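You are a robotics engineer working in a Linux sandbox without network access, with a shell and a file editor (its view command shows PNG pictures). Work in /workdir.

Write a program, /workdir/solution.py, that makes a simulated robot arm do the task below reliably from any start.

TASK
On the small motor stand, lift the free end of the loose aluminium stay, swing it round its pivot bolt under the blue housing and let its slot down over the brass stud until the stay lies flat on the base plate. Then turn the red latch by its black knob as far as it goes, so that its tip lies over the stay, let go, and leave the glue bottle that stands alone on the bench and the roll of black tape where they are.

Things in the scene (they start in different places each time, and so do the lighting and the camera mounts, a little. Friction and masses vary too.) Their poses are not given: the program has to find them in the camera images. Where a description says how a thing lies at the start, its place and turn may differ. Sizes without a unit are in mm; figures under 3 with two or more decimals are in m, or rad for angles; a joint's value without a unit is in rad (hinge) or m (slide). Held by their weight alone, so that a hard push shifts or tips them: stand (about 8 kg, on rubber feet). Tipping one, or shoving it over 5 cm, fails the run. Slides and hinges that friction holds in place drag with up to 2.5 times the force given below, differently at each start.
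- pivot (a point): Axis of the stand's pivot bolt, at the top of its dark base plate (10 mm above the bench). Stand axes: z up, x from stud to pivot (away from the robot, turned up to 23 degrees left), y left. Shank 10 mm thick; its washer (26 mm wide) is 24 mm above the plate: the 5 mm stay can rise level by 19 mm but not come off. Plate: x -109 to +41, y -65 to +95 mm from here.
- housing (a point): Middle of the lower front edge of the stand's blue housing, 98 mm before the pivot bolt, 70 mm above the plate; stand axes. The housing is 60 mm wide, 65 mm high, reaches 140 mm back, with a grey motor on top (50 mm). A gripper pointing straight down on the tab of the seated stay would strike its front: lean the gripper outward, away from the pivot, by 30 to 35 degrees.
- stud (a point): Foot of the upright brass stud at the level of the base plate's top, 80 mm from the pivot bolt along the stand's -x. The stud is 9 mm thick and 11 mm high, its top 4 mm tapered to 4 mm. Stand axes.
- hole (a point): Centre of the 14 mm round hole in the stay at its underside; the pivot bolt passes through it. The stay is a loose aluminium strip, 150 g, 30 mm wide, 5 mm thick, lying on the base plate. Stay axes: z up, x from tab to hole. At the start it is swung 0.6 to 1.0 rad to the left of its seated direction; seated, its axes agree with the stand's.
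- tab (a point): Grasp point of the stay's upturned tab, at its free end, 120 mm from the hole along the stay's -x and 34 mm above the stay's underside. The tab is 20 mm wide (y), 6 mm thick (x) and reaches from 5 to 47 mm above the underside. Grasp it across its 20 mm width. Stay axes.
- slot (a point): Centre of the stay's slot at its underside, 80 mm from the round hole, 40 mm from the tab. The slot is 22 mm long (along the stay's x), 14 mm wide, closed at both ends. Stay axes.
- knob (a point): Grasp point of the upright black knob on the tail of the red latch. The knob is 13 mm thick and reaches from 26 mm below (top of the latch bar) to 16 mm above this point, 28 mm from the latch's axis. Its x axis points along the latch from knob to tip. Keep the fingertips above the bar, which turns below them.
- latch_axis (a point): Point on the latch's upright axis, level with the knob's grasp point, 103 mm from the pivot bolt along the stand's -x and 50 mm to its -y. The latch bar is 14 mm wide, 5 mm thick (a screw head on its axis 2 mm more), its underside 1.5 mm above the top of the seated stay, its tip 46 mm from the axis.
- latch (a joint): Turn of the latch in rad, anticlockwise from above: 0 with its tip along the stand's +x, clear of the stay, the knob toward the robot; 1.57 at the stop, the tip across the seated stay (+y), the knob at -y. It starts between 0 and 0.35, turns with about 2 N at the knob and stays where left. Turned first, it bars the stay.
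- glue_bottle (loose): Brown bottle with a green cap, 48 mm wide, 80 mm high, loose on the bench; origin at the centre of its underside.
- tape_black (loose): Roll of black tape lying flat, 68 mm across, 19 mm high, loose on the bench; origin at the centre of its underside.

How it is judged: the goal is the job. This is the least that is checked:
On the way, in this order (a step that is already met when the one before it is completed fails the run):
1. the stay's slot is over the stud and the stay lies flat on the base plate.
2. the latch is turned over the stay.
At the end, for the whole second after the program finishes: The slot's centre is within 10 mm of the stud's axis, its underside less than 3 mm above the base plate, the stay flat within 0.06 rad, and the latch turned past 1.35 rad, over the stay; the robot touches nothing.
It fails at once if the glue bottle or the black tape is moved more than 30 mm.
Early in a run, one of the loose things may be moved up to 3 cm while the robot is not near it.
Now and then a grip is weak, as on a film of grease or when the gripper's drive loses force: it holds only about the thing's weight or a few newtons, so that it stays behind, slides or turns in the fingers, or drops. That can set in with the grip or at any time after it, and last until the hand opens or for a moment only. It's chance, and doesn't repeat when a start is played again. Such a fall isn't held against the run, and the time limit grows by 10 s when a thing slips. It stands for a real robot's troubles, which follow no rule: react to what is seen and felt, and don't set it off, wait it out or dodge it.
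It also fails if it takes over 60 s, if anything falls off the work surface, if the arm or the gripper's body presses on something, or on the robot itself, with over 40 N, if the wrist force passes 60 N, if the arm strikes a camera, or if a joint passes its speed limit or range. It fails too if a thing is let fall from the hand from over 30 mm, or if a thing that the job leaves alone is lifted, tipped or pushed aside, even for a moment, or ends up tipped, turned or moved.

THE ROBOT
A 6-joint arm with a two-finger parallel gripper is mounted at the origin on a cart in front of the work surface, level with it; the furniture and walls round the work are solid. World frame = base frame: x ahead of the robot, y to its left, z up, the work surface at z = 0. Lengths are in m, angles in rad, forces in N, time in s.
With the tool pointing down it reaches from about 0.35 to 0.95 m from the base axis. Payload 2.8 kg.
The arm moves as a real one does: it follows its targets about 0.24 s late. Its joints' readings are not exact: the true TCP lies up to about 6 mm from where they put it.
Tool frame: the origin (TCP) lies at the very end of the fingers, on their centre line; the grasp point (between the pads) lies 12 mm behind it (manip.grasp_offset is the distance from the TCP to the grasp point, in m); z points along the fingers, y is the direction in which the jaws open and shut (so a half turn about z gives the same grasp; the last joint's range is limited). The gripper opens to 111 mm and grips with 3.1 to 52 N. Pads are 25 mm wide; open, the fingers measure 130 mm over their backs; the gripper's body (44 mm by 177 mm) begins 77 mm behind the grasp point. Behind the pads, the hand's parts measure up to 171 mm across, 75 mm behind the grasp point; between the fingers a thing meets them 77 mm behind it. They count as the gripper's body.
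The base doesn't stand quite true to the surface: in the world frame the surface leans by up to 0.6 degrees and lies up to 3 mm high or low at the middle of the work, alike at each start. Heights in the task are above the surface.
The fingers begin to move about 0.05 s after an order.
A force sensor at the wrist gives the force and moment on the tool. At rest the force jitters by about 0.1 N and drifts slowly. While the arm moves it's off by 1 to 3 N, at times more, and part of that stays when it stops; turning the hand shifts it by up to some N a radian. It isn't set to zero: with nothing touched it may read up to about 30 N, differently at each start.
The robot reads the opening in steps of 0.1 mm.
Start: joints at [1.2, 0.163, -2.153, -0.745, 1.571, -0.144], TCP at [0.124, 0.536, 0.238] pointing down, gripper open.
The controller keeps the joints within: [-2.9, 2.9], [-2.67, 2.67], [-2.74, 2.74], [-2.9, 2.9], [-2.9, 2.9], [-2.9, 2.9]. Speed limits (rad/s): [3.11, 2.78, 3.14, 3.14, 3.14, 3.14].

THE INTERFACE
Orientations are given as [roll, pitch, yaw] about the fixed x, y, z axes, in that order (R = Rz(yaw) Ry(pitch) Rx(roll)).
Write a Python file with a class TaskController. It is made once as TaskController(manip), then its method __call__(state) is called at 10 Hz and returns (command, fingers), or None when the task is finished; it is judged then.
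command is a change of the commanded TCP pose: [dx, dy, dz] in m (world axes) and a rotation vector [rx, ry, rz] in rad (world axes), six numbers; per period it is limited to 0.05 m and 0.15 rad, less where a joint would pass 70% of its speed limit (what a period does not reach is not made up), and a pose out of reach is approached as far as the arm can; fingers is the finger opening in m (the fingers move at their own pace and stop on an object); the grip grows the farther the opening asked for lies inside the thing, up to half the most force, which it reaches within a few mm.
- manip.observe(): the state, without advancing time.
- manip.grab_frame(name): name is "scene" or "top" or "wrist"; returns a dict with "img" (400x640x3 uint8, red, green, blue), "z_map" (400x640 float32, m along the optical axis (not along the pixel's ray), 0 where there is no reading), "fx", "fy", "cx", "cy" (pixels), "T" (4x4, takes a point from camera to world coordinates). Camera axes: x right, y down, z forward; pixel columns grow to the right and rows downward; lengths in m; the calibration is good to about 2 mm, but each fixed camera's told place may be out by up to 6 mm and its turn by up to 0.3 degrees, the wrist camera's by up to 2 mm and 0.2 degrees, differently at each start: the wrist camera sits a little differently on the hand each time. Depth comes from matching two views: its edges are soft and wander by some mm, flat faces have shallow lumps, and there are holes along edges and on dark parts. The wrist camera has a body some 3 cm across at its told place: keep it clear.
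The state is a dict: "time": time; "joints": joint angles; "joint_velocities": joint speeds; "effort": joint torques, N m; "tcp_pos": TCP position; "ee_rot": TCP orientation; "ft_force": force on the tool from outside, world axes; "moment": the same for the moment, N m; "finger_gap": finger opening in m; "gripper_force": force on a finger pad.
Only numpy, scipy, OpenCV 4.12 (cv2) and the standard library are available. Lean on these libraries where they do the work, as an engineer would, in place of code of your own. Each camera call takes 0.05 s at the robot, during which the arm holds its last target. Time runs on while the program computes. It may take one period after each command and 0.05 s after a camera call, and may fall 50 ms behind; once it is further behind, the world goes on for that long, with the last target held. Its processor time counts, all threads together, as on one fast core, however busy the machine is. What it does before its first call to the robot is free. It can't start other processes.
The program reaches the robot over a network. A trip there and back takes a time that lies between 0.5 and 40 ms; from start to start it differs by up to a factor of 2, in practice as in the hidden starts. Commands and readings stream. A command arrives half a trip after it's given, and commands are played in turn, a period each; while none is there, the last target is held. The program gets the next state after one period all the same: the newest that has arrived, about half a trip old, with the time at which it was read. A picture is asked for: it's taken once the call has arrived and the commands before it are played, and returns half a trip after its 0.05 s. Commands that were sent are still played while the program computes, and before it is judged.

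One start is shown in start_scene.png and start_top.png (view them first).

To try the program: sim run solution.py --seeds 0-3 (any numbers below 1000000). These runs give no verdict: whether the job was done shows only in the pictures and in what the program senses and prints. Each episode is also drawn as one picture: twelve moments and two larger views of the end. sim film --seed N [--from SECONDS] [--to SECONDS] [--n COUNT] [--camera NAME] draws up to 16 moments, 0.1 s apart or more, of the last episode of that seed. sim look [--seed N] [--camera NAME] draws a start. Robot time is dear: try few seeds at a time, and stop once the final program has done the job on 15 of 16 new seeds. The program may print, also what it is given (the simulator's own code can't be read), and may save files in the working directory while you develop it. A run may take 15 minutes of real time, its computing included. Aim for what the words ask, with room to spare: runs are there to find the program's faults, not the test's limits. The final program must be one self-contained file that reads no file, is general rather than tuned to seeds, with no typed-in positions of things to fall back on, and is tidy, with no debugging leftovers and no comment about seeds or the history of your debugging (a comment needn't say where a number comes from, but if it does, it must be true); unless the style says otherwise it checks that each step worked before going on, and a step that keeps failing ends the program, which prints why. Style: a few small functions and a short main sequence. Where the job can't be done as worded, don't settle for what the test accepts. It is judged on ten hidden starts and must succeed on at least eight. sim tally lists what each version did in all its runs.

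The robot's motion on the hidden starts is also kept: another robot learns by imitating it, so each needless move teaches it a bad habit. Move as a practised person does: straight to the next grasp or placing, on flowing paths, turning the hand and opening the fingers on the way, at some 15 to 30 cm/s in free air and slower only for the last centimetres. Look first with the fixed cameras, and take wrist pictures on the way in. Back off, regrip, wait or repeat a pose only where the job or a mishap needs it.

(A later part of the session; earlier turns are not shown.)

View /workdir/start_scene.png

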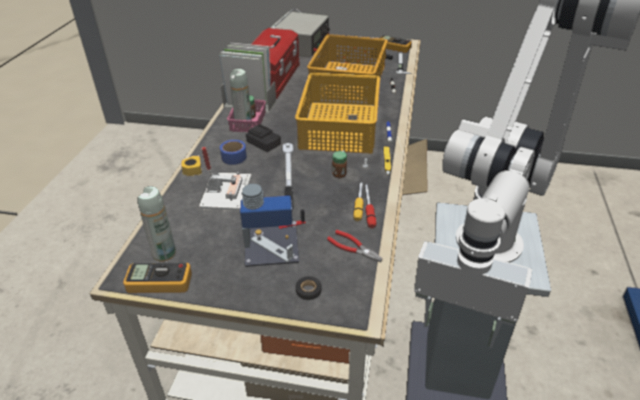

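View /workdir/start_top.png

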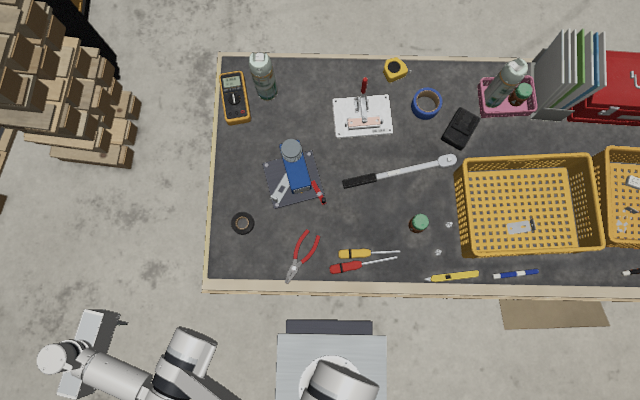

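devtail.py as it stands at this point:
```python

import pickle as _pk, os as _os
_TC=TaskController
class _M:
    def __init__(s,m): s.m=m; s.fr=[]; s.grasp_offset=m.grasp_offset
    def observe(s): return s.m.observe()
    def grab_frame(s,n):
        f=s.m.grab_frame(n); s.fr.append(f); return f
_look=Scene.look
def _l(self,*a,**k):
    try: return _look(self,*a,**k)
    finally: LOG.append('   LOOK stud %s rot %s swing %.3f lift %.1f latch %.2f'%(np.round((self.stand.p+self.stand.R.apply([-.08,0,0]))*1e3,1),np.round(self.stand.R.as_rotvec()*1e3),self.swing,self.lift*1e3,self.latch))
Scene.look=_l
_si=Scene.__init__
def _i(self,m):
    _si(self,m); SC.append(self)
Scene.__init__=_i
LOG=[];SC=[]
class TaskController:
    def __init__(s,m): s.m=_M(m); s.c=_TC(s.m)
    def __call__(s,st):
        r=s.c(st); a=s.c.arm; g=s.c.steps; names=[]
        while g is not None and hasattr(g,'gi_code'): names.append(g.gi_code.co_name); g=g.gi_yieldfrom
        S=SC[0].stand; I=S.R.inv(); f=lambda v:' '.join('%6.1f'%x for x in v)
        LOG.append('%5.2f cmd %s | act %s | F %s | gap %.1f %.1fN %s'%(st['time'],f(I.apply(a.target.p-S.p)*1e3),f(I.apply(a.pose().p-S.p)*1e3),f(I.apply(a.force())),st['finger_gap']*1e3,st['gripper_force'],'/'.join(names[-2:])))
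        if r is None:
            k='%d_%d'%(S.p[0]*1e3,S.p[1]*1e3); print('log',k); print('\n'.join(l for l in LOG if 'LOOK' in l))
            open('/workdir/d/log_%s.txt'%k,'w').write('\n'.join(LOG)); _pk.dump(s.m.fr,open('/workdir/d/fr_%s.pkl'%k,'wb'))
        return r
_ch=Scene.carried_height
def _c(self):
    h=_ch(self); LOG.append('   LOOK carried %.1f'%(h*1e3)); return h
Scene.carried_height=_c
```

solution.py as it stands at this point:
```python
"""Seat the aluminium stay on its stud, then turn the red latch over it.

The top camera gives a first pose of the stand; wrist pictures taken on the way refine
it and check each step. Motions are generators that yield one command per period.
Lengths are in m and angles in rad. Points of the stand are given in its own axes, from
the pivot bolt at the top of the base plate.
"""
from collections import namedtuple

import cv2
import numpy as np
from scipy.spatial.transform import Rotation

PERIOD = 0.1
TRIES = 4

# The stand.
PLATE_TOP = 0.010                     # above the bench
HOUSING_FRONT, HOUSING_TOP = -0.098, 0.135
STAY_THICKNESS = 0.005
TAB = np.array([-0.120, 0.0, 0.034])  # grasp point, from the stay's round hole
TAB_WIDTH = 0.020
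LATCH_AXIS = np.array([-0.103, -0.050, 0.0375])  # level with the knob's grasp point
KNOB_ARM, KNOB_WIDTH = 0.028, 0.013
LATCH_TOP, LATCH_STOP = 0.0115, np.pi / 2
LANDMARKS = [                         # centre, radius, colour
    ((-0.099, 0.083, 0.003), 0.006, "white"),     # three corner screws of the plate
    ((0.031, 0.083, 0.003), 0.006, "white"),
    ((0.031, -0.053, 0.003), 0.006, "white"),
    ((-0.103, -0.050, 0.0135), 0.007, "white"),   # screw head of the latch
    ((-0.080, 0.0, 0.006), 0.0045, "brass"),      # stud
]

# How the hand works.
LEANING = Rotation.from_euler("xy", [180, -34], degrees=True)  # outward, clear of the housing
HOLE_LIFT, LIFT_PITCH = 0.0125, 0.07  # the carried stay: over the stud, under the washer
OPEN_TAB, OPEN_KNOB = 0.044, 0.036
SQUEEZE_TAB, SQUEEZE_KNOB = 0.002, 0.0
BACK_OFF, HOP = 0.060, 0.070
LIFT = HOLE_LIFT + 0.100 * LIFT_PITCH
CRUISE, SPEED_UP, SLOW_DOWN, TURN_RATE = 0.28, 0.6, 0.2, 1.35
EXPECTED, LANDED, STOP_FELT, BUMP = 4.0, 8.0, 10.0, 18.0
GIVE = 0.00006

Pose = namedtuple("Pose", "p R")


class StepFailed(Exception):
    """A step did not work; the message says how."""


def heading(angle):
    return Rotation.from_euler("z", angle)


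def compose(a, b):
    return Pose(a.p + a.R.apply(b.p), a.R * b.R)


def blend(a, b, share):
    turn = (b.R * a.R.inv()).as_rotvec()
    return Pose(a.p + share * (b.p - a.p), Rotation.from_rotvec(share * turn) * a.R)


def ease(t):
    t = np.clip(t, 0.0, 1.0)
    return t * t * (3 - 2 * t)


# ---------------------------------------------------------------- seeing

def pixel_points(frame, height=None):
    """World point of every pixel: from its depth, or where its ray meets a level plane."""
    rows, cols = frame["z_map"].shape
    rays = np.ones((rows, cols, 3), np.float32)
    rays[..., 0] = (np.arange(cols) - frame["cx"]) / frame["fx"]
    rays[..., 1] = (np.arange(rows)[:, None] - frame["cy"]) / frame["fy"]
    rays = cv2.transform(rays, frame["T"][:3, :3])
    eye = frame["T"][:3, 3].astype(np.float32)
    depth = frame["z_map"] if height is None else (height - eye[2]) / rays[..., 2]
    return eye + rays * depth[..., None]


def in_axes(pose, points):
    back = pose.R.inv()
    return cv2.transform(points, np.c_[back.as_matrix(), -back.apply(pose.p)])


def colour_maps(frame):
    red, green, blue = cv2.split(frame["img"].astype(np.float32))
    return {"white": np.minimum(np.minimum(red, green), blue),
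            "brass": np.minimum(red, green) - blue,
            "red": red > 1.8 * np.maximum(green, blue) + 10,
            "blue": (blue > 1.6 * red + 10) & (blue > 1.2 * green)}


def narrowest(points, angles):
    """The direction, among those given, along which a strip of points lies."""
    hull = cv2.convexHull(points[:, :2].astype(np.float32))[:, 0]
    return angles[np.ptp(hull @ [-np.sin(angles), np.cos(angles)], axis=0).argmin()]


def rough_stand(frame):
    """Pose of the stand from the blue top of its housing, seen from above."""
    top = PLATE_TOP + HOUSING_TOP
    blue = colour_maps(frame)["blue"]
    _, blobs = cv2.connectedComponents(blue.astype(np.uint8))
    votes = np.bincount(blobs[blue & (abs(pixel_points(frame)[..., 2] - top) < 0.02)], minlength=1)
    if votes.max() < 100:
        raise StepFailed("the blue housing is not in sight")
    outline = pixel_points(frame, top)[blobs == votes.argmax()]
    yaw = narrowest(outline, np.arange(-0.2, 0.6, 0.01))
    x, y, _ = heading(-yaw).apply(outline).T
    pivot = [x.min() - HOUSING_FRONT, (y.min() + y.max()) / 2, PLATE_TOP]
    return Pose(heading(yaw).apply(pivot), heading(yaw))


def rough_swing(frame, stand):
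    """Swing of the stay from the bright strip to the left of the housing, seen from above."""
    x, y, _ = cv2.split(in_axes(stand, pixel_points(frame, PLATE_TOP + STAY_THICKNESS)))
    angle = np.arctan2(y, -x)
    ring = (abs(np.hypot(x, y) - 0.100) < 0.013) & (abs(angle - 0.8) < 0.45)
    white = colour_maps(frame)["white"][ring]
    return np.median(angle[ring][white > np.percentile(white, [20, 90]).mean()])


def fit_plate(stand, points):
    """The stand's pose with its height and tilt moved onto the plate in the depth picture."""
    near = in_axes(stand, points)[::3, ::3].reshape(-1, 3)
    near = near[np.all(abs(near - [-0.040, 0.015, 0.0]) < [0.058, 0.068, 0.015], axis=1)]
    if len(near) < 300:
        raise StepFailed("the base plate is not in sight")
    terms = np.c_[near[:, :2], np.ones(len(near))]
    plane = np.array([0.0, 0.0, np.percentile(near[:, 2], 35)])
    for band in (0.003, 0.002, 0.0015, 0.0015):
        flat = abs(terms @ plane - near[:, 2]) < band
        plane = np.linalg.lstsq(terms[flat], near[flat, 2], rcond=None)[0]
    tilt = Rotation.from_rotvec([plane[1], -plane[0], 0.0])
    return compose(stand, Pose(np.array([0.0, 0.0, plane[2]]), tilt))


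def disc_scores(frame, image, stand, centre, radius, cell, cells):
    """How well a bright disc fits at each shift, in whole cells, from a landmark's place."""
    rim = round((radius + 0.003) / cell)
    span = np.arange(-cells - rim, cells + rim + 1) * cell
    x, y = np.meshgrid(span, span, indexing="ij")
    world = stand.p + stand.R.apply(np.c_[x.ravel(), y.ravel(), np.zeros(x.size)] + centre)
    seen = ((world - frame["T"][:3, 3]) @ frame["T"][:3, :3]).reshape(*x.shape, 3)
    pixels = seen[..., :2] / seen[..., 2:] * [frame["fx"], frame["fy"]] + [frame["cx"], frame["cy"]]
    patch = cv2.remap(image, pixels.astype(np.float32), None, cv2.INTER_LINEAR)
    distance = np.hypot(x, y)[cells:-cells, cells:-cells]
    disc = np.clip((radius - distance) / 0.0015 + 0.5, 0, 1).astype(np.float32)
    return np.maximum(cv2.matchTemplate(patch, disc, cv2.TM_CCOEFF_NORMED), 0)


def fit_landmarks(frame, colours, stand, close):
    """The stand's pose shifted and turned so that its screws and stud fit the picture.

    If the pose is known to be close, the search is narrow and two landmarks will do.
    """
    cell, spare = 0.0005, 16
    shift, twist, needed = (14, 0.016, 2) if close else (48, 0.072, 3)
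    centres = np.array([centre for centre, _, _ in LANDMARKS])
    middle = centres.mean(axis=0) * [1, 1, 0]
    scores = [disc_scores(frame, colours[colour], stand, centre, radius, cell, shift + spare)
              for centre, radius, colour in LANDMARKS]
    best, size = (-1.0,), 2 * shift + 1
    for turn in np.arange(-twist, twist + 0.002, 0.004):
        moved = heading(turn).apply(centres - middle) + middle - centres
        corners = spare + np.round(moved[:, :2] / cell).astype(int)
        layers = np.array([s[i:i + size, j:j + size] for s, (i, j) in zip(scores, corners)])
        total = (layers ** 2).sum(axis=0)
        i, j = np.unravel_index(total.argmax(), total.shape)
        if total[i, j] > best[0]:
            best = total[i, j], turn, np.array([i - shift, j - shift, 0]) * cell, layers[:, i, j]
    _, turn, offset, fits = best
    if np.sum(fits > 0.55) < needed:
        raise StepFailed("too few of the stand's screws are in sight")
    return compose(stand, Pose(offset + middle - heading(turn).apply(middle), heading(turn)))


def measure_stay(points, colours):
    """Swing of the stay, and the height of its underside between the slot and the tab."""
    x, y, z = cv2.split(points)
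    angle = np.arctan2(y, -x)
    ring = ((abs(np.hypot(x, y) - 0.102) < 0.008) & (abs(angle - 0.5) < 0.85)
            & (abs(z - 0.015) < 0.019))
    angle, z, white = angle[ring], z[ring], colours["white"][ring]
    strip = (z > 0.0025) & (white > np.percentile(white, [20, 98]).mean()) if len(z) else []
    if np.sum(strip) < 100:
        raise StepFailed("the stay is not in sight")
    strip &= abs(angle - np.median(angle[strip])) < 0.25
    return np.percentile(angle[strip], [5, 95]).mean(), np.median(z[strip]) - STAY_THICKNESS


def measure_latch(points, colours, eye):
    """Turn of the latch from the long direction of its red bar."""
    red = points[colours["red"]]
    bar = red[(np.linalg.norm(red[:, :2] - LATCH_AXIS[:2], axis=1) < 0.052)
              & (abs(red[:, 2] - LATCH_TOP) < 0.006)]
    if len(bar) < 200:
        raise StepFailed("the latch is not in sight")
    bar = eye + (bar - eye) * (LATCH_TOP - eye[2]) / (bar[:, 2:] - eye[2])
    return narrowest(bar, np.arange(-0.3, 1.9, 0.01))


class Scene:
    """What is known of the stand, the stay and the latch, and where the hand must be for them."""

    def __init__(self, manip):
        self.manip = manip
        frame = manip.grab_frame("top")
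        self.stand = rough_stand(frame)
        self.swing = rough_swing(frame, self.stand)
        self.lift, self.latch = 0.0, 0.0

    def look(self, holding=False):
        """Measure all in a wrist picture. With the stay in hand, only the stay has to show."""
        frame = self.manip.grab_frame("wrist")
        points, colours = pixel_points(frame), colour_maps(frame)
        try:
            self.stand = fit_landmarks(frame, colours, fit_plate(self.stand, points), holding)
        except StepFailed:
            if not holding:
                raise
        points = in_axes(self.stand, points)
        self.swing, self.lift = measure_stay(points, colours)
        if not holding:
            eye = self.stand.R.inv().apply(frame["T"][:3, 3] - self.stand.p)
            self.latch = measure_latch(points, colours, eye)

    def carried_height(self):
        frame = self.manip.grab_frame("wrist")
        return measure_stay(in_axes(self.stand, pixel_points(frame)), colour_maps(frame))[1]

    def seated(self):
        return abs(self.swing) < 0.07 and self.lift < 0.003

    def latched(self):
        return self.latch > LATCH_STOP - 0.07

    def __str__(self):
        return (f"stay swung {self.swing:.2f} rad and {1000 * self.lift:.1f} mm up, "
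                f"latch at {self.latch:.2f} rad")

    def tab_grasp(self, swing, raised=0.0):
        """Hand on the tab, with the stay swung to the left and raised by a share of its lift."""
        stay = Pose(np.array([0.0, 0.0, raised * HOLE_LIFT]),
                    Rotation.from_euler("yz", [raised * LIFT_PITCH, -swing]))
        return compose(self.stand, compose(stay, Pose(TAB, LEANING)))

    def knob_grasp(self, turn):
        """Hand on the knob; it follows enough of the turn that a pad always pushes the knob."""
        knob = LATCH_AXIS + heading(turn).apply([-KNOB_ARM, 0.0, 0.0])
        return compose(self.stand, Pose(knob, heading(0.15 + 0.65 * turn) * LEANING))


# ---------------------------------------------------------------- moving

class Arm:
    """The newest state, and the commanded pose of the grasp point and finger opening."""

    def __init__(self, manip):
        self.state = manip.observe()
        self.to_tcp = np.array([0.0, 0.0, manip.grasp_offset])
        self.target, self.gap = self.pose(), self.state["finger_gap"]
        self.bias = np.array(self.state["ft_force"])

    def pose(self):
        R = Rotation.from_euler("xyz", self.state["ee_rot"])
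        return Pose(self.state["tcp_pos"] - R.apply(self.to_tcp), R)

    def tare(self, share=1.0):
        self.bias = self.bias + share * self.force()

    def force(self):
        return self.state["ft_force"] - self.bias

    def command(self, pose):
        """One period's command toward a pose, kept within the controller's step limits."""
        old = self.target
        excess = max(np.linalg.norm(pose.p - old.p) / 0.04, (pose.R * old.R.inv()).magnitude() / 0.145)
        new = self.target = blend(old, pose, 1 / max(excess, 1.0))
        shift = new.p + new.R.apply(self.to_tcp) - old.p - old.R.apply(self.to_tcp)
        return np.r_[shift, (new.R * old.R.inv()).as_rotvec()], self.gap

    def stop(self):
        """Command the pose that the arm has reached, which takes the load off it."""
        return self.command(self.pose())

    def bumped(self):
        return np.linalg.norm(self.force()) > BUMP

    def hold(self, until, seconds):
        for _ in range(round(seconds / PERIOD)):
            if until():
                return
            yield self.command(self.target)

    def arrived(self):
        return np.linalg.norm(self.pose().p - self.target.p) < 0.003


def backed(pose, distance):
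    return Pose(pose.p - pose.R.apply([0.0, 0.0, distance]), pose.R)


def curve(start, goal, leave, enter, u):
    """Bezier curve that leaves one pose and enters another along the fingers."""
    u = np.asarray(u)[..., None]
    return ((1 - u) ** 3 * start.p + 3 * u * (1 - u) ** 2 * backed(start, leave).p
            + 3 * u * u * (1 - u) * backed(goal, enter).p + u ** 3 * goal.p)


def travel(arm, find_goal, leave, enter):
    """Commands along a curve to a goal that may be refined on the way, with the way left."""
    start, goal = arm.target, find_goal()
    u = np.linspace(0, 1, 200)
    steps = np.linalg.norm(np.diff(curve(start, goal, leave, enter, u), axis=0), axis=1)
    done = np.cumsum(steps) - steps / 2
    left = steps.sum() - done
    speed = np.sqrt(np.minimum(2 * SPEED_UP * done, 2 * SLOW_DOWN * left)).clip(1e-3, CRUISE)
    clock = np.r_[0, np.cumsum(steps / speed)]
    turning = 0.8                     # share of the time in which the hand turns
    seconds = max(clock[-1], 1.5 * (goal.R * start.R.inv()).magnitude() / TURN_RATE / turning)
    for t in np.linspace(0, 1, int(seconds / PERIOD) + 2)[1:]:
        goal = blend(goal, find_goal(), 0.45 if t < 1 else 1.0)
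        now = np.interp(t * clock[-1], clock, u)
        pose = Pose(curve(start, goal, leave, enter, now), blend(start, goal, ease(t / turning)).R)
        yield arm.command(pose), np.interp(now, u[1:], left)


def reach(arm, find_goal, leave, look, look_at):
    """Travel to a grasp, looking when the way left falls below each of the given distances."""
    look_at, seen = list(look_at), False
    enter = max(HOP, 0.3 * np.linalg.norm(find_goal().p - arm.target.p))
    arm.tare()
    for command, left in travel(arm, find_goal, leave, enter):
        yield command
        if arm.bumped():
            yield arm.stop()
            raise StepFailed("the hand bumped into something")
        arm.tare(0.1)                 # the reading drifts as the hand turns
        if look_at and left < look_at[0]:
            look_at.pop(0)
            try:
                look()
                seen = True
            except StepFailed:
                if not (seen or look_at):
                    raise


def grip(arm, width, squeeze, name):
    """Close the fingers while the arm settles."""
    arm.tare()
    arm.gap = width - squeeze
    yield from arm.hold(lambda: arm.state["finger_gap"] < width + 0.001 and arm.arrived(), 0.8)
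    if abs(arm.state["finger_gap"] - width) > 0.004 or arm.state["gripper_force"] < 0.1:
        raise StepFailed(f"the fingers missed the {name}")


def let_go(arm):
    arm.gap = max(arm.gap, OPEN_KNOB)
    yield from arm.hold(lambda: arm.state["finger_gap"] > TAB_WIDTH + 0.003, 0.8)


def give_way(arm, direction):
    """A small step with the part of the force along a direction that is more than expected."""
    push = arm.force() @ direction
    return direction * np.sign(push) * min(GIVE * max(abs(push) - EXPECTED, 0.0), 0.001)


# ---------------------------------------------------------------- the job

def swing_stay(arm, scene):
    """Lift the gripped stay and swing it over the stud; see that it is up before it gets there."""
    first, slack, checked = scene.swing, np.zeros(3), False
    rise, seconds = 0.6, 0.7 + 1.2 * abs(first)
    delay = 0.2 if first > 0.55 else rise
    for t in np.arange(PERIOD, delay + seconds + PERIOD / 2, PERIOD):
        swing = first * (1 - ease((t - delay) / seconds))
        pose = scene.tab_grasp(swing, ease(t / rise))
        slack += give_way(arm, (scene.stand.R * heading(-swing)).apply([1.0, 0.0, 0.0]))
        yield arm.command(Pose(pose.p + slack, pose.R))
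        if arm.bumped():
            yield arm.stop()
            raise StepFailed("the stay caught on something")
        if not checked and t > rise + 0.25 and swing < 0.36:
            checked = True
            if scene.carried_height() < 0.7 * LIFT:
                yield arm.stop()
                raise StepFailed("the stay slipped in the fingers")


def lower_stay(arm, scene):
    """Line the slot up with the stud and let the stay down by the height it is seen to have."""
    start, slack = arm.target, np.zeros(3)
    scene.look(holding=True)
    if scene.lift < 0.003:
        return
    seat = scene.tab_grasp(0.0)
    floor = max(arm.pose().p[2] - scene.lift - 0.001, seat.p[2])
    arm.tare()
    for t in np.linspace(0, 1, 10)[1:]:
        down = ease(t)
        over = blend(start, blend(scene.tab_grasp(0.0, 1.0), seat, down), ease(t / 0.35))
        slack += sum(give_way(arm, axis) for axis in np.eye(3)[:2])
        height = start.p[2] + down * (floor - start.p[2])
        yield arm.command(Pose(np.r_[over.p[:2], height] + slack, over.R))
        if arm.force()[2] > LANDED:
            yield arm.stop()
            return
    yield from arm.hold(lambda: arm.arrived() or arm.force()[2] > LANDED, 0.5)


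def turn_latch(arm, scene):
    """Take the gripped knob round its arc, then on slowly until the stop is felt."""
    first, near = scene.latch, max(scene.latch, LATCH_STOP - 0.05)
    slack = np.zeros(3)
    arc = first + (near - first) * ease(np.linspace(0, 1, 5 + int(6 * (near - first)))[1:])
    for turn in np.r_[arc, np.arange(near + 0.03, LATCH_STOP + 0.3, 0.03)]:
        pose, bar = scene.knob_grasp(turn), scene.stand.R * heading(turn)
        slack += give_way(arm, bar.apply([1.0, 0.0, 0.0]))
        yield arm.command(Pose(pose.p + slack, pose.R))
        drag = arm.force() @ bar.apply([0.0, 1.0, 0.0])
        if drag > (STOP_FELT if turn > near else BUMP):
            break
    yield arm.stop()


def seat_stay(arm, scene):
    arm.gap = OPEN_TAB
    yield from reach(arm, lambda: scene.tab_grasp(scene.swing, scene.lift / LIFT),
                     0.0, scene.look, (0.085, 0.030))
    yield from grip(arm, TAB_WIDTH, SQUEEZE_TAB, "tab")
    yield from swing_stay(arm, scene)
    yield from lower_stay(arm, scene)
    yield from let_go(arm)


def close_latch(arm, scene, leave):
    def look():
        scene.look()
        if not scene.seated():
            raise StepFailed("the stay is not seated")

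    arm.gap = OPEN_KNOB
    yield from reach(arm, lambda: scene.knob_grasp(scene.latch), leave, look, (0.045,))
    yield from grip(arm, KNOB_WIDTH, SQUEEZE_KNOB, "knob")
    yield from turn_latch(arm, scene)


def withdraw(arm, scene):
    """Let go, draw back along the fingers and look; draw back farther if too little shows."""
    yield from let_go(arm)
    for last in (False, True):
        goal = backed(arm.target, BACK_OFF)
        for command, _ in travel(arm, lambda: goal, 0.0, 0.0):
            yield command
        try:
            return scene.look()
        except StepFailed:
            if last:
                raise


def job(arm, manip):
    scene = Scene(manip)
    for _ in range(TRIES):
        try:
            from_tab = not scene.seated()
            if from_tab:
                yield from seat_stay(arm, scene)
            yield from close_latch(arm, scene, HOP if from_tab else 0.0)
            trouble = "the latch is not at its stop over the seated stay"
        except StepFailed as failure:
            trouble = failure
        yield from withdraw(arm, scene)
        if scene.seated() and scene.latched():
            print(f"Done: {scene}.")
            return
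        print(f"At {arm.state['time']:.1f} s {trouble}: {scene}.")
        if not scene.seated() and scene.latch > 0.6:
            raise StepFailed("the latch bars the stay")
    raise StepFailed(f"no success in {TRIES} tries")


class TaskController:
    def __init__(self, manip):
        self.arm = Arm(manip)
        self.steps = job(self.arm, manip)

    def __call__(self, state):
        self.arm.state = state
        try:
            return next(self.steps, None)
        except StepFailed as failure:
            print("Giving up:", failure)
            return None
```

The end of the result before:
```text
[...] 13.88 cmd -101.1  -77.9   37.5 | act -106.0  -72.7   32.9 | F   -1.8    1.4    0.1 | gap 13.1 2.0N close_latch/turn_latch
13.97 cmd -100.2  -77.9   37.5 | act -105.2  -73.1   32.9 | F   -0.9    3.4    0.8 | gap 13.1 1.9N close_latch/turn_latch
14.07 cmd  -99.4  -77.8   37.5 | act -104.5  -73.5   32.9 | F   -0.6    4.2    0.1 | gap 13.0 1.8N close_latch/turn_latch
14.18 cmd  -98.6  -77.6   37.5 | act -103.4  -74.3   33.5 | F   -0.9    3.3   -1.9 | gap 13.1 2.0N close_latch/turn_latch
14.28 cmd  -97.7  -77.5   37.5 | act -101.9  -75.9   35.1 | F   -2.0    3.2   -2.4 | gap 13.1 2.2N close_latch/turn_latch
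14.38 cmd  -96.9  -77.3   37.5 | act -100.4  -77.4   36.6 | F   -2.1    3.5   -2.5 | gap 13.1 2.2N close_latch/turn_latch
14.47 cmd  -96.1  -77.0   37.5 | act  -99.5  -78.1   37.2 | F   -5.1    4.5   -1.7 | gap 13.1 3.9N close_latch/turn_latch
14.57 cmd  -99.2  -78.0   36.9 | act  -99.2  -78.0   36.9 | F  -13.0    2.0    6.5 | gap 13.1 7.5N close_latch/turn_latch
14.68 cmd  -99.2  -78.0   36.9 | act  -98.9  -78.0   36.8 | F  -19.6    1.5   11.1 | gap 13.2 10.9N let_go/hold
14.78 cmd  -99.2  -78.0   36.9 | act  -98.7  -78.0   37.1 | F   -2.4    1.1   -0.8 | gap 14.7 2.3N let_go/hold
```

```bash
cd /workdir; python3 - <<'E'
s=open('solution.py').read()
def rep(a,b):
    global s
    assert a in s,a
    s=s.replace(a,b)
rep('''def blend(''','''def inverse(a):
    return Pose(-a.R.inv().apply(a.p), a.R.inv())


def blend(''')
rep('''def in_axes(pose, points):
    back = pose.R.inv()
    return cv2.transform(points, np.c_[back.as_matrix(), -back.apply(pose.p)])
''','''def camera_pose(frame):
    return Pose(frame["T"][:3, 3], Rotation.from_matrix(frame["T"][:3, :3]))


def in_axes(pose, points):
    back = inverse(pose)
    return cv2.transform(points, np.c_[back.R.as_matrix(), back.p])
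''')
a=s.index('class Scene:'); b=s.index('    def seated')
s=s[:a]+'''class Scene:
    """What is known of the stand, the stay and the latch, and where the hand must be for them."""

    def __init__(self, manip, resting_hand):
        self.manip = manip
        self.hand_in_camera = compose(inverse(camera_pose(manip.grab_frame("wrist"))), resting_hand)
        frame = manip.grab_frame("top")
        self.stand = rough_stand(frame)
        self.swing = rough_swing(frame, self.stand)
        self.lift, self.latch = 0.0, 0.0

    def look(self):
        """Measure the stand, the stay and the latch in a wrist picture."""
        frame = self.manip.grab_frame("wrist")
        points, colours = pixel_points(frame), colour_maps(frame)
        self.stand = fit_landmarks(frame, colours, fit_plate(self.stand, points), close=False)
        points = in_axes(self.stand, points)
        self.swing, self.lift = measure_stay(points, colours)
        eye = compose(inverse(self.stand), camera_pose(frame)).p
        self.latch = measure_latch(points, colours, eye)

    def look_at_carried(self, refit):
        """Measure the stay in hand; return where the hand was at that moment."""
        frame = self.manip.grab_frame("wrist")
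        points, colours = pixel_points(frame), colour_maps(frame)
        if refit:
            with suppress(StepFailed):    # the housing hides much from here
                self.stand = fit_landmarks(frame, colours, fit_plate(self.stand, points), close=True)
        self.swing, self.lift = measure_stay(in_axes(self.stand, points), colours)
        return compose(camera_pose(frame), self.hand_in_camera)

'''+s[b:]
rep("from collections import namedtuple\n","from collections import namedtuple\nfrom contextlib import suppress\n")
rep('''        stay = Pose(np.array([0.0, 0.0, raised * HOLE_LIFT]),
                    Rotation.from_euler("yz", [raised * LIFT_PITCH, -swing]))
''','''        pitch = LIFT_PITCH * raised ** 3
        stay = Pose(np.array([0.0, 0.0, raised * LIFT + pitch * TAB[0]]),
                    Rotation.from_euler("yz", [pitch, -swing]))
''')
rep("HOLE_LIFT, LIFT_PITCH = 0.0125, 0.07  # the carried stay: over the stud, under the washer","LIFT, LIFT_PITCH = 0.021, 0.07        # of the carried stay: over the stud, under the washer")
rep("\nLIFT = HOLE_LIFT + 0.100 * LIFT_PITCH","")
rep("heading([-KNOB_ARM, 0.0, 0.0])" if 0 else "apply([-KNOB_ARM, 0.0, 0.0])","apply([-KNOB_ARM, 0.0, 0.002])")
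rep("heading(0.15 + 0.65 * turn)","heading(0.5 + 0.38 * turn)")
a=s.index('def swing_stay'); b=s.index('def seat_stay')
s=s[:a]+'''def swing_stay(arm, scene):
    """Lift the gripped stay and swing it over the stud; see that it is up before it gets there."""
    first, resting = scene.swing, scene.raised()
    rise, seconds = 0.6, 0.7 + 1.2 * abs(first)
    delay = 0.2 if first > 0.55 else rise
    slack, checked = np.zeros(3), False
    for t in np.arange(PERIOD, delay + seconds + PERIOD / 2, PERIOD):
        swing = first * (1 - ease((t - delay) / seconds))
        pose = scene.tab_grasp(swing, resting + (1 - resting) * ease(t / rise))
        slack += give_way(arm, (scene.stand.R * heading(-swing)).apply([1.0, 0.0, 0.0]))
        yield arm.command(Pose(pose.p + slack, pose.R))
        if arm.bumped():
            yield arm.stop()
            raise StepFailed("the stay caught on something")
        weak = arm.state["gripper_force"] < FIRM
        if t > rise + 0.25 and (weak or swing < 0.38 and not checked):
            checked = swing < 0.38
            scene.look_at_carried(refit=False)
            if scene.lift < 0.6 * LIFT:
                if swing < 0.28:          # the hand would drag it against the stud
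                    yield arm.stop()
                raise StepFailed("the stay slipped in the fingers")


def lower_stay(arm, scene):
    """Line the slot up with the stud and let the stay down by the height it is seen to have."""
    start = arm.target
    hand = scene.look_at_carried(refit=True)
    if scene.lift < 0.003:
        return
    x, y, _ = compose(inverse(scene.stand), hand).p
    aim = np.clip(np.arctan2(y, -x) - scene.swing, -0.04, 0.04)
    above, seat = scene.tab_grasp(aim, 1.0), scene.tab_grasp(aim)
    floor = max(hand.p[2] - scene.lift - 0.001, seat.p[2])
    slack = np.zeros(3)
    arm.tare()
    for t in np.linspace(0, 1, 10)[1:]:
        over = blend(start, blend(above, seat, ease(t)), ease(t / 0.35))
        height = start.p[2] + ease(t) * (floor - start.p[2])
        slack += sum(give_way(arm, axis) for axis in np.eye(3)[:2])
        yield arm.command(Pose(np.r_[over.p[:2], height] + slack, over.R))
        if arm.force()[2] > LANDED:
            yield arm.stop()
            return
    yield from arm.hold(lambda: arm.arrived() or arm.force()[2] > LANDED, 0.5)


def turn_latch(arm, scene):
    """Take the knob round its arc, then on slowly until the stop is felt."""
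    turn, slack = scene.latch, np.zeros(3)
    step = 0.0
    while turn < LATCH_STOP + 0.35:
        step = min(step + 0.035, 0.12, max(0.3 * (LATCH_STOP + 0.1 - turn), 0.035))
        turn += step
        pose, bar = scene.knob_grasp(turn), scene.stand.R * heading(turn)
        slack += give_way(arm, bar.apply([1.0, 0.0, 0.0]))
        yield arm.command(Pose(pose.p + slack, pose.R))
        drag = arm.force() @ bar.apply([0.0, 1.0, 0.0])
        if arm.bumped() or turn > LATCH_STOP and drag > STOP_FELT:
            break
    arm.gap = OPEN_KNOB
    yield arm.stop()


'''+s[b:]
rep("scene.lift / LIFT)","scene.raised())")
rep('''    def seated(''','''    def raised(self):
        return np.clip(1.15 * self.lift / LIFT, 0.0, 1.0) if self.lift > 0.003 else 0.0

    def seated(''')
rep("EXPECTED, LANDED, STOP_FELT, BUMP = 4.0, 8.0, 10.0, 18.0","EXPECTED, LANDED, STOP_FELT, BUMP = 4.0, 8.0, 10.0, 20.0\nFIRM = 13.0")
rep("Scene(manip)","Scene(manip, arm.pose())")
rep('''    look_at, seen = list(look_at), False
    enter = max(HOP, 0.3 * np.linalg.norm(find_goal().p - arm.target.p))
''','''    distance = np.linalg.norm(find_goal().p - arm.target.p)
    look_at, seen = [left for left in look_at if left < leave + 0.8 * distance], False
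    enter = max(HOP, 0.3 * distance)
''')
open('solution.py','w').write(s)
d=open('devtail.py').read()
d=d[:d.index('_ch=Scene')].replace("def _i(self,m):\n    _si(self,m)","def _i(self,m,h):\n    _si(self,m,h)")
d+='''_ch=Scene.look_at_carried
def _c(self,refit):
    o=self.stand; h=_ch(self,refit); q=compose(inverse(self.stand),h).p; LOG.append('   LOOK carried %.1f swing %.3f hand %.3f z %.1f refit %s'%(self.lift*1e3,self.swing,np.arctan2(q[1],-q[0]),q[2]*1e3,o is not self.stand)); return h
Scene.look_at_carried=_c
'''
open('devtail.py','w').write(d)
E
rm d/log_* d/fr_*; cat solution.py devtail.py > dev.py && sim run dev.py --seeds 2-4 && for f in d/log_*; do echo $f; grep -E "turn_latch|lower_stay" $f; done
```

```text
seed 2: ran (21.74 s)
  peaks (forces smoothed over 0.04 s; joint_speed as a share of its limit): {'wrist_N': 33.83, 'joint_speed': 0.33}
  printed:
    At 11.2 s the latch is not at its stop over the seated stay: stay swung -0.01 rad and -0.2 mm up, latch at 0.11 rad.
    At 14.4 s the latch is not at its stop over the seated stay: stay swung -0.01 rad and -0.1 mm up, latch at 0.17 rad.
    At 17.1 s the fingers missed the knob: stay swung -0.01 rad and -0.4 mm up, latch at 0.17 rad.
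    At 20.3 s the latch is not at its stop over the seated stay: stay swung -0.01 rad and -0.1 mm up, latch at 0.25 rad.
    Giving up: no success in 4 tries
    log 661_102
       LOOK stud [576.6 104.8  14.6] rot [  1. -22.  24.] swing 0.981 lift 0.3 latch 0.09
       LOOK stud [577.7 105.2  14.5] rot [  0. -22.  28.] swing 0.982 lift 0.1 latch 0.10
       LOOK carried 21.2 swing 0.586 hand 0.566 z 58.2 refit False
       LOOK carried 20.0 swing 0.084 hand 0.063 z 56.9 refit True
       LOOK stud [577.3 101.6  15.2] rot [  2. -12.  28.] swing -0.010 lift 0.0 latch 0.10
       LOOK stud [579.4 100.1  14.9] rot [-5. -5. 32.] swing -0.010 lift -0.2 latch 0.11
       LOOK stud [579.4 100.1  14.8] rot [-8. -3. 32.] swing -0.009 lift -0.2 latch 0.11
       LOOK stud [580.5  99.2  14.9] rot [-4. -7. 44.] swing -0.008 lift -0.1 latch 0.17
       LOOK stud [580.5  99.2  14.9] rot [-6. -5. 44.] swing -0.007 lift -0.1 latch 0.18
       LOOK stud [580.5  99.7  15. ] rot [-5. -4. 44.] swing -0.010 lift -0.4 latch 0.17
       LOOK stud [580.5  99.7  15. ] rot [-3. -5. 44.] swing -0.009 lift -0.3 latch 0.18
       LOOK stud [581.1  99.1  14.8] rot [-4. -6. 48.] swing -0.009 lift -0.1 latch 0.25
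seed 3: ran (13.44 s)
  peaks (forces smoothed over 0.04 s; joint_speed as a share of its limit): {'wrist_N': 42.38, 'joint_speed': 0.45}
  printed:
    Done: stay swung -0.04 rad and -0.3 mm up, latch at 1.57 rad.
    log 568_210
       LOOK stud [486.1 196.4  15.4] rot [  5. -18. 230.] swing 0.943 lift 0.6 latch 0.68
       LOOK stud [487.2 196.1  15.4] rot [  3. -20. 230.] swing 0.942 lift -0.1 latch 0.65
       LOOK carried 20.6 swing 0.556 hand 0.525 z 57.5 refit False
       LOOK carried 19.3 swing 0.114 hand 0.081 z 56.2 refit True
       LOOK stud [488.4 193.   16.1] rot [ -0.  -5. 226.] swing -0.025 lift -0.1 latch 0.26
       LOOK stud [490.  192.5  16.5] rot [ 10.   2. 222.] swing -0.035 lift -0.3 latch 1.57
seed 4: ran (20.12 s)
  peaks (forces smoothed over 0.04 s; joint_speed as a share of its limit): {'wrist_N': 21.71, 'joint_speed': 0.36}
  printed:
    At 11.1 s the latch is not at its stop over the seated stay: stay swung -0.02 rad and -0.2 mm up, latch at 0.36 rad.
    At 14.2 s the latch is not at its stop over the seated stay: stay swung -0.02 rad and -0.2 mm up, latch at 0.44 rad.
    Done: stay swung -0.02 rad and -0.1 mm up, latch at 1.57 rad.
    log 645_117
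       LOOK stud [566.1 115.   12. ] rot [  1. -21.  30.] swing 0.936 lift 1.0 latch 0.30
       LOOK stud [566.6 115.   12.3] rot [  2. -22.  30.] swing 0.939 lift 0.1 latch 0.30
       LOOK carried 21.4 swing 0.566 hand 0.525 z 57.9 refit False
       LOOK carried 20.5 swing 0.094 hand 0.053 z 57.0 refit True
       LOOK stud [566.5 115.1  13. ] rot [-0. -9. 26.] swing -0.017 lift -0.1 latch 0.30
       LOOK stud [566.5 115.1  12.5] rot [-7. -3. 26.] swing -0.019 lift -0.2 latch 0.36
       LOOK stud [566.5 115.1  12.5] rot [-6. -4. 26.] swing -0.020 lift -0.2 latch 0.35
       LOOK stud [566.5 115.1  12.4] rot [-5. -4. 26.] swing -0.019 lift -0.2 latch 0.44
       LOOK stud [566.5 115.1  12.4] rot [-6. -5. 26.] swing -0.019 lift -0.2 latch 0.44
       LOOK stud [566.  115.1  12.5] rot [ 2. -4. 26.] swing -0.018 lift -0.1 latch 1.57
seed 2 drawn, picture: /workdir/pics/film_13_2.png
seed 3 drawn, picture: /workdir/pics/film_13_3.png
seed 4 drawn, picture: /workdir/pics/film_13_4.png
3 run
d/log_568_210.txt
 5.79 cmd -117.2    0.9   53.6 | act -114.0   10.4   56.2 | F   -0.0   -0.0   -0.0 | gap 19.6 26.0N seat_stay/lower_stay
 5.97 cmd -117.5   -2.0   51.9 | act -114.4    4.2   56.6 | F    0.9    0.4   -0.1 | gap 19.6 26.0N seat_stay/lower_stay
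 6.08 cmd -118.0   -3.8   49.5 | act -114.8    2.9   56.8 | F    1.5    0.0    0.4 | gap 19.6 26.0N seat_stay/lower_stay
 6.17 cmd -118.4   -3.9   46.6 | act -115.4    1.6   56.1 | F    2.2   -0.4    1.0 | gap 19.6 26.0N seat_stay/lower_stay
 6.28 cmd -118.8   -3.9   43.6 | act -116.8   -0.1   54.3 | F    3.7    0.9    0.8 | gap 19.6 26.0N seat_stay/lower_stay
 6.38 cmd -119.2   -3.9   40.8 | act -119.1   -2.0   51.1 | F    3.2    0.9    0.1 | gap 19.6 26.0N seat_stay/lower_stay
 6.47 cmd -119.6   -3.9   38.4 | act -119.5   -2.9   47.8 | F    3.3    0.3    0.9 | gap 19.6 26.0N seat_stay/lower_stay
 6.58 cmd -119.8   -3.9   36.7 | act -119.0   -3.2   44.5 | F    3.3    0.8    1.0 | gap 19.6 26.0N seat_stay/lower_stay
 6.67 cmd -119.9   -3.9   36.1 | act -117.6   -3.0   41.9 | F    3.4    0.9    0.9 | gap 19.6 26.0N seat_stay/lower_stay
 6.78 cmd -116.2   -3.1   40.3 | act -116.2   -3.1   40.3 | F  -30.9   -1.4   10.6 | gap 19.6 26.0N seat_stay/lower_stay
 9.36 cmd -129.9  -58.2   39.5 | act -119.9  -54.7   41.6 | F   -7.7    1.9    2.7 | gap 13.1 2.6N close_latch/turn_latch
 9.46 cmd -129.5  -60.1   39.5 | act -119.9  -54.7   41.6 | F   -8.4    1.8    3.0 | gap 13.1 2.7N close_latch/turn_latch
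 9.56 cmd -128.4  -62.9   39.5 | act -119.9  -54.7   41.6 | F   -8.3    1.5    3.2 | gap 13.1 2.7N close_latch/turn_latch
 9.66 cmd -126.7  -65.8   39.5 | act -120.1  -54.2   40.7 | F   -0.1   -1.7    2.8 | gap 13.0 1.1N close_latch/turn_latch
 9.76 cmd -124.7  -68.4   39.5 | act -120.1  -53.9   38.7 | F   -4.2    1.8    3.6 | gap 13.0 1.7N close_latch/turn_latch
 9.86 cmd -122.5  -71.0   39.5 | act -118.5  -56.0   38.7 | F  -10.8    1.4    2.8 | gap 13.1 3.6N close_latch/turn_latch
 9.96 cmd -119.9  -73.1   39.5 | act -116.8  -58.9   38.7 | F   -9.5    0.6    1.3 | gap 13.1 3.0N close_latch/turn_latch
10.06 cmd -117.1  -74.9   39.5 | act -115.3  -61.6   38.7 | F   -8.2    0.8    0.5 | gap 13.1 2.6N close_latch/turn_latch
10.16 cmd -114.0  -76.3   39.5 | act -114.2  -63.6   38.8 | F   -4.0    2.0   -0.8 | gap 13.1 1.7N close_latch/turn_latch
10.26 cmd -110.8  -77.4   39.5 | act -112.1  -65.8   38.7 | F   -7.5   -1.2    2.1 | gap 13.1 2.3N close_latch/turn_latch
10.36 cmd -107.9  -78.0   39.5 | act -109.3  -67.9   38.7 | F   -6.9   -0.5    1.0 | gap 13.1 2.0N close_latch/turn_latch
10.46 cmd -105.8  -78.3   39.5 | act -106.3  -69.7   38.8 | F   -7.2   -0.5    1.2 | gap 13.1 1.9N close_latch/turn_latch
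10.56 cmd -104.3  -78.3   39.5 | act -103.3  -71.1   38.8 | F   -5.6   -0.3   -0.0 | gap 13.0 1.7N close_latch/turn_latch
10.66 cmd -103.2  -78.3   39.5 | act -100.4  -71.9   39.1 | F   -4.5    0.7   -3.2 | gap 13.0 1.7N close_latch/turn_latch
10.76 cmd -102.3  -78.3   39.5 | act  -98.0  -72.3   39.5 | F   -4.0    1.7   -3.8 | gap 13.0 1.8N close_latch/turn_latch
10.86 cmd -101.3  -78.2   39.5 | act  -96.4  -72.5   39.5 | F   -8.5    3.0   -1.5 | gap 13.1 4.0N close_latch/turn_latch
10.96 cmd  -96.0  -72.4   39.2 | act  -96.0  -72.4   39.2 | F  -19.6    0.4    8.7 | gap 13.2 8.3N close_latch/turn_latch
d/log_645_117.txt
 6.03 cmd -117.3   -1.9   53.6 | act -114.1    7.1   56.9 | F    0.0    0.0    0.0 | gap 19.8 26.0N seat_stay/lower_stay
 6.21 cmd -117.5   -3.6   51.9 | act -114.5    1.4   57.4 | F    0.5    0.4    0.5 | gap 19.8 26.0N seat_stay/lower_stay
 6.31 cmd -117.9   -4.7   49.4 | act -115.0    0.0   57.3 | F    1.5   -0.8    1.0 | gap 19.8 26.0N seat_stay/lower_stay
 6.41 cmd -118.3   -4.7   46.5 | act -115.6   -1.0   56.2 | F    2.4   -0.7    0.9 | gap 19.8 26.0N seat_stay/lower_stay
 6.51 cmd -118.8   -4.8   43.4 | act -117.1   -2.3   53.9 | F    2.1   -0.4    0.7 | gap 19.8 26.0N seat_stay/lower_stay
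 6.61 cmd -119.1   -4.8   40.4 | act -119.6   -3.6   50.3 | F    4.9   -0.6    0.4 | gap 19.8 26.0N seat_stay/lower_stay
 6.71 cmd -119.5   -4.8   38.0 | act -119.8   -4.1   47.2 | F    2.7   -0.9    0.7 | gap 19.8 26.0N seat_stay/lower_stay
 6.81 cmd -119.7   -4.8   36.3 | act -119.7   -4.3   44.1 | F    1.5   -0.1    0.3 | gap 19.8 26.0N seat_stay/lower_stay
 6.91 cmd -119.8   -4.8   35.6 | act -119.6   -4.3   41.5 | F    2.4   -0.4    0.8 | gap 19.8 26.0N seat_stay/lower_stay
 7.01 cmd -119.8   -4.8   35.6 | act -119.7   -4.3   39.1 | F    2.0   -0.7    0.8 | gap 19.8 26.0N lower_stay/hold
 9.47 cmd -129.7  -59.3   39.5 | act -129.1  -60.0   42.6 | F  -10.3    3.8    6.7 | gap 13.1 4.3N close_latch/turn_latch
 9.57 cmd -129.1  -61.2   39.5 | act -129.1  -59.9   42.5 | F   -8.0    3.8    7.3 | gap 13.1 3.8N close_latch/turn_latch
 9.68 cmd -127.8  -63.8   39.5 | act -129.5  -59.9   41.2 | F   -0.2    0.5    1.4 | gap 13.0 0.2N close_latch/turn_latch
 9.78 cmd -126.0  -66.6   39.5 | act -130.1  -59.2   38.5 | F    1.4   -6.1    5.8 | gap 13.1 3.0N close_latch/turn_latch
 9.88 cmd -123.8  -69.2   39.5 | act -130.2  -58.2   36.5 | F   -0.1   -3.6    3.3 | gap 13.1 1.6N close_latch/turn_latch
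 9.97 cmd -129.3  -58.4   36.0 | act -129.3  -58.4   36.0 | F  -18.8    3.3    7.2 | gap 13.1 7.2N close_latch/turn_latch
12.52 cmd -129.0  -60.5   39.5 | act -129.0  -60.0   41.0 | F   -0.2   -4.3    2.4 | gap 13.3 1.7N close_latch/turn_latch
12.62 cmd -128.2  -62.3   39.5 | act -128.9  -60.1   40.9 | F    0.0   -3.9    3.2 | gap 13.1 1.7N close_latch/turn_latch
12.72 cmd -126.7  -64.9   39.5 | act -128.8  -60.1   40.9 | F   -0.2   -3.7    2.7 | gap 13.0 1.6N close_latch/turn_latch
12.82 cmd -124.8  -67.6   39.5 | act -129.4  -58.8   39.4 | F    2.2   -5.8    5.7 | gap 13.1 3.0N close_latch/turn_latch
12.92 cmd -122.5  -70.1   39.5 | act -129.6  -57.8   37.1 | F    0.5   -4.1    3.9 | gap 13.1 1.9N close_latch/turn_latch
13.02 cmd -120.0  -72.4   39.5 | act -128.8  -58.0   36.5 | F  -15.5    4.0    6.6 | gap 13.1 6.3N close_latch/turn_latch
13.12 cmd -127.5  -59.8   36.3 | act -127.5  -59.8   36.3 | F  -20.3    1.8    7.8 | gap 13.2 7.8N close_latch/turn_latch
15.65 cmd -127.9  -62.8   39.5 | act -128.0  -62.3   41.1 | F   -0.3   -3.5    2.2 | gap 13.3 1.5N close_latch/turn_latch
15.75 cmd -126.9  -64.5   39.5 | act -127.9  -62.3   40.9 | F    0.1   -2.9    2.9 | gap 13.1 1.5N close_latch/turn_latch
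15.85 cmd -125.3  -66.9   39.5 | act -127.8  -62.3   40.9 | F   -0.3   -2.9    2.6 | gap 13.0 1.3N close_latch/turn_latch
15.95 cmd -123.1  -69.5   39.5 | act -128.5  -61.2   39.1 | F    2.0   -5.7    4.7 | gap 13.1 3.0N close_latch/turn_latch
16.05 cmd -120.6  -71.8   39.5 | act -128.8  -60.1   36.8 | F    0.4   -4.5    3.4 | gap 13.1 2.2N close_latch/turn_latch
16.15 cmd -117.9  -73.7   39.5 | act -128.1  -60.2   36.2 | F  -10.6    3.0    4.9 | gap 13.1 4.4N close_latch/turn_latch
16.25 cmd -115.0  -75.4   39.5 | act -127.0  -61.7   36.0 | F  -17.3    1.6    6.1 | gap 13.1 6.4N close_latch/turn_latch
16.35 cmd -111.9  -76.7   39.5 | act -124.6  -64.2   35.9 | F  -15.7    0.7    4.5 | gap 13.1 5.7N close_latch/turn_latch
16.45 cmd -108.6  -77.6   39.5 | act -121.8  -66.6   35.8 | F  -13.1    0.2    3.7 | gap 13.1 4.9N close_latch/turn_latch
16.55 cmd -106.1  -78.0   39.5 | act -118.8  -68.6   35.8 | F  -11.8   -1.6    2.7 | gap 13.1 4.3N close_latch/turn_latch
16.65 cmd -104.4  -78.1   39.5 | act -115.7  -70.2   35.8 | F   -9.9   -1.6    1.8 | gap 13.1 3.9N close_latch/turn_latch
16.75 cmd -103.1  -78.1   39.5 | act -112.6  -71.5   35.9 | F   -9.6   -2.1   -0.0 | gap 13.1 3.5N close_latch/turn_latch
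16.85 cmd -102.2  -78.1   39.5 | act -110.0  -72.3   36.2 | F   -8.9   -1.9   -1.0 | gap 13.1 3.2N close_latch/turn_latch
16.95 cmd -101.2  -78.1   39.5 | act -107.9  -72.7   36.4 | F   -8.5   -2.4   -0.3 | gap 13.1 3.0N close_latch/turn_latch
17.05 cmd -100.2  -78.0   39.5 | act -106.3  -72.8   36.5 | F   -7.4   -1.9    0.4 | gap 13.1 2.9N close_latch/turn_latch
17.15 cmd  -99.2  -77.9   39.5 | act -105.0  -72.8   36.6 | F   -7.7   -2.4    1.5 | gap 13.1 2.8N close_latch/turn_latch
17.25 cmd  -98.3  -77.7   39.5 | act -103.9  -72.8   36.5 | F   -7.0   -3.3    1.9 | gap 13.1 2.7N close_latch/turn_latch
17.35 cmd  -97.3  -77.5   39.5 | act -102.9  -73.0   36.5 | F   -6.9   -2.1    2.6 | gap 13.1 2.7N close_latch/turn_latch
17.45 cmd  -96.4  -77.3   39.5 | act -101.8  -73.1   36.5 | F   -6.7   -2.9    2.3 | gap 13.1 2.7N close_latch/turn_latch
17.55 cmd  -95.4  -77.1   39.5 | act -100.8  -73.3   36.5 | F   -6.8   -2.4    2.7 | gap 13.1 2.6N close_latch/turn_latch
17.65 cmd -100.1  -73.4   36.3 | act -100.1  -73.4   36.3 | F  -13.5   -3.3    7.6 | gap 13.1 5.8N close_latch/turn_latch
d/log_661_102.txt
 6.29 cmd -117.5    1.0   53.3 | act -114.5    8.5   56.8 | F    0.0    0.0    0.0 | gap 19.8 26.0N seat_stay/lower_stay
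 6.47 cmd -117.6   -1.1   51.6 | act -114.9    3.6   57.3 | F    0.3    0.6    0.2 | gap 19.8 26.0N seat_stay/lower_stay
 6.58 cmd -118.0   -2.4   49.3 | act -115.5    2.8   56.6 | F    2.1    0.4    0.3 | gap 19.8 26.0N seat_stay/lower_stay
 6.67 cmd -118.4   -2.5   46.4 | act -116.2    2.1   55.4 | F    2.5    1.0    0.2 | gap 19.8 26.0N seat_stay/lower_stay
 6.78 cmd -118.8   -2.5   43.4 | act -116.9    0.7   53.9 | F    3.3    1.3    0.5 | gap 19.8 26.0N seat_stay/lower_stay
 6.88 cmd -119.3   -2.5   40.6 | act -118.7   -0.8   51.1 | F    3.2    1.0    1.6 | gap 19.8 26.0N seat_stay/lower_stay
 6.97 cmd -119.6   -2.5   38.2 | act -120.2   -1.6   47.8 | F    3.8    0.8    0.9 | gap 19.8 26.0N seat_stay/lower_stay
 7.08 cmd -119.9   -2.5   36.6 | act -120.0   -1.9   44.6 | F    2.7    0.9    0.2 | gap 19.8 26.0N seat_stay/lower_stay
 7.17 cmd -119.9   -2.5   36.0 | act -119.9   -1.9   41.9 | F    2.7    1.2    0.7 | gap 19.8 26.0N seat_stay/lower_stay
 7.28 cmd -119.9   -2.5   36.0 | act -120.0   -2.0   39.5 | F    2.3    0.6    1.2 | gap 19.8 26.0N lower_stay/hold
 9.36 cmd -130.7  -53.8   39.5 | act -130.9  -54.2   40.8 | F    0.1   -0.1    0.6 | gap 13.3 0.2N close_latch/turn_latch
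 9.46 cmd -130.4  -55.7   39.5 | act -130.8  -54.1   40.7 | F   -2.6    1.0    2.0 | gap 13.1 1.2N close_latch/turn_latch
 9.56 cmd -129.7  -58.5   39.5 | act -130.8  -53.9   40.0 | F    0.4   -0.8    1.0 | gap 13.0 0.2N close_latch/turn_latch
 9.66 cmd -128.5  -61.7   39.5 | act -131.3  -53.0   38.3 | F    2.7   -6.4    6.4 | gap 13.1 3.0N close_latch/turn_latch
 9.76 cmd -126.9  -64.6   39.5 | act -131.6  -51.8   36.0 | F    1.1   -4.8    4.2 | gap 13.1 2.3N close_latch/turn_latch
 9.86 cmd -125.0  -67.5   39.5 | act -130.8  -52.1   35.3 | F  -11.0    4.4    4.2 | gap 13.1 5.2N close_latch/turn_latch
 9.96 cmd -129.7  -53.3   35.3 | act -129.7  -53.3   35.3 | F  -26.0    7.6    9.6 | gap 13.2 11.3N close_latch/turn_latch
12.62 cmd -130.7  -54.0   39.5 | act -130.7  -53.1   40.9 | F   -0.8   -1.6    0.7 | gap 13.3 0.6N close_latch/turn_latch
12.72 cmd -130.4  -56.0   39.5 | act -130.5  -53.2   40.8 | F   -0.8   -2.0    1.4 | gap 13.1 0.8N close_latch/turn_latch
12.82 cmd -129.6  -58.8   39.5 | act -130.5  -53.2   40.8 | F   -0.9   -1.6    1.2 | gap 13.0 0.8N close_latch/turn_latch
12.92 cmd -128.3  -61.9   39.5 | act -130.6  -52.6   40.3 | F    0.0   -6.0    5.6 | gap 13.1 2.9N close_latch/turn_latch
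13.02 cmd -126.7  -64.9   39.5 | act -131.0  -51.6   37.8 | F    0.4   -2.9    3.1 | gap 13.1 1.8N close_latch/turn_latch
13.12 cmd -125.0  -67.8   39.5 | act -130.3  -52.0   37.1 | F  -14.9    6.0    5.3 | gap 13.1 6.5N close_latch/turn_latch
13.22 cmd -129.1  -53.6   37.1 | act -129.1  -53.6   37.1 | F  -27.9    6.9    9.9 | gap 13.2 11.1N close_latch/turn_latch
18.54 cmd -130.4  -56.0   39.5 | act -130.5  -55.0   40.8 | F   -0.7   -1.4    0.6 | gap 13.3 0.5N close_latch/turn_latch
18.64 cmd -129.9  -57.9   39.5 | act -130.3  -55.0   40.7 | F   -0.5   -1.4    1.0 | gap 13.1 0.6N close_latch/turn_latch
18.74 cmd -128.9  -60.6   39.5 | act -130.3  -55.0   40.7 | F   -0.5   -1.1    0.7 | gap 13.0 0.5N close_latch/turn_latch
18.84 cmd -127.4  -63.7   39.5 | act -130.5  -54.5   40.0 | F    1.7   -5.9    5.6 | gap 13.1 2.9N close_latch/turn_latch
18.94 cmd -125.6  -66.5   39.5 | act -130.9  -53.4   37.5 | F    0.9   -3.4    3.5 | gap 13.1 1.9N close_latch/turn_latch
19.04 cmd -123.5  -69.1   39.5 | act -130.2  -53.8   36.8 | F  -11.9    4.9    4.3 | gap 13.1 5.4N close_latch/turn_latch
19.14 cmd -129.2  -55.5   36.8 | act -129.2  -55.5   36.8 | F  -32.3    4.9   12.2 | gap 13.2 12.3N close_latch/turn_latch
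```

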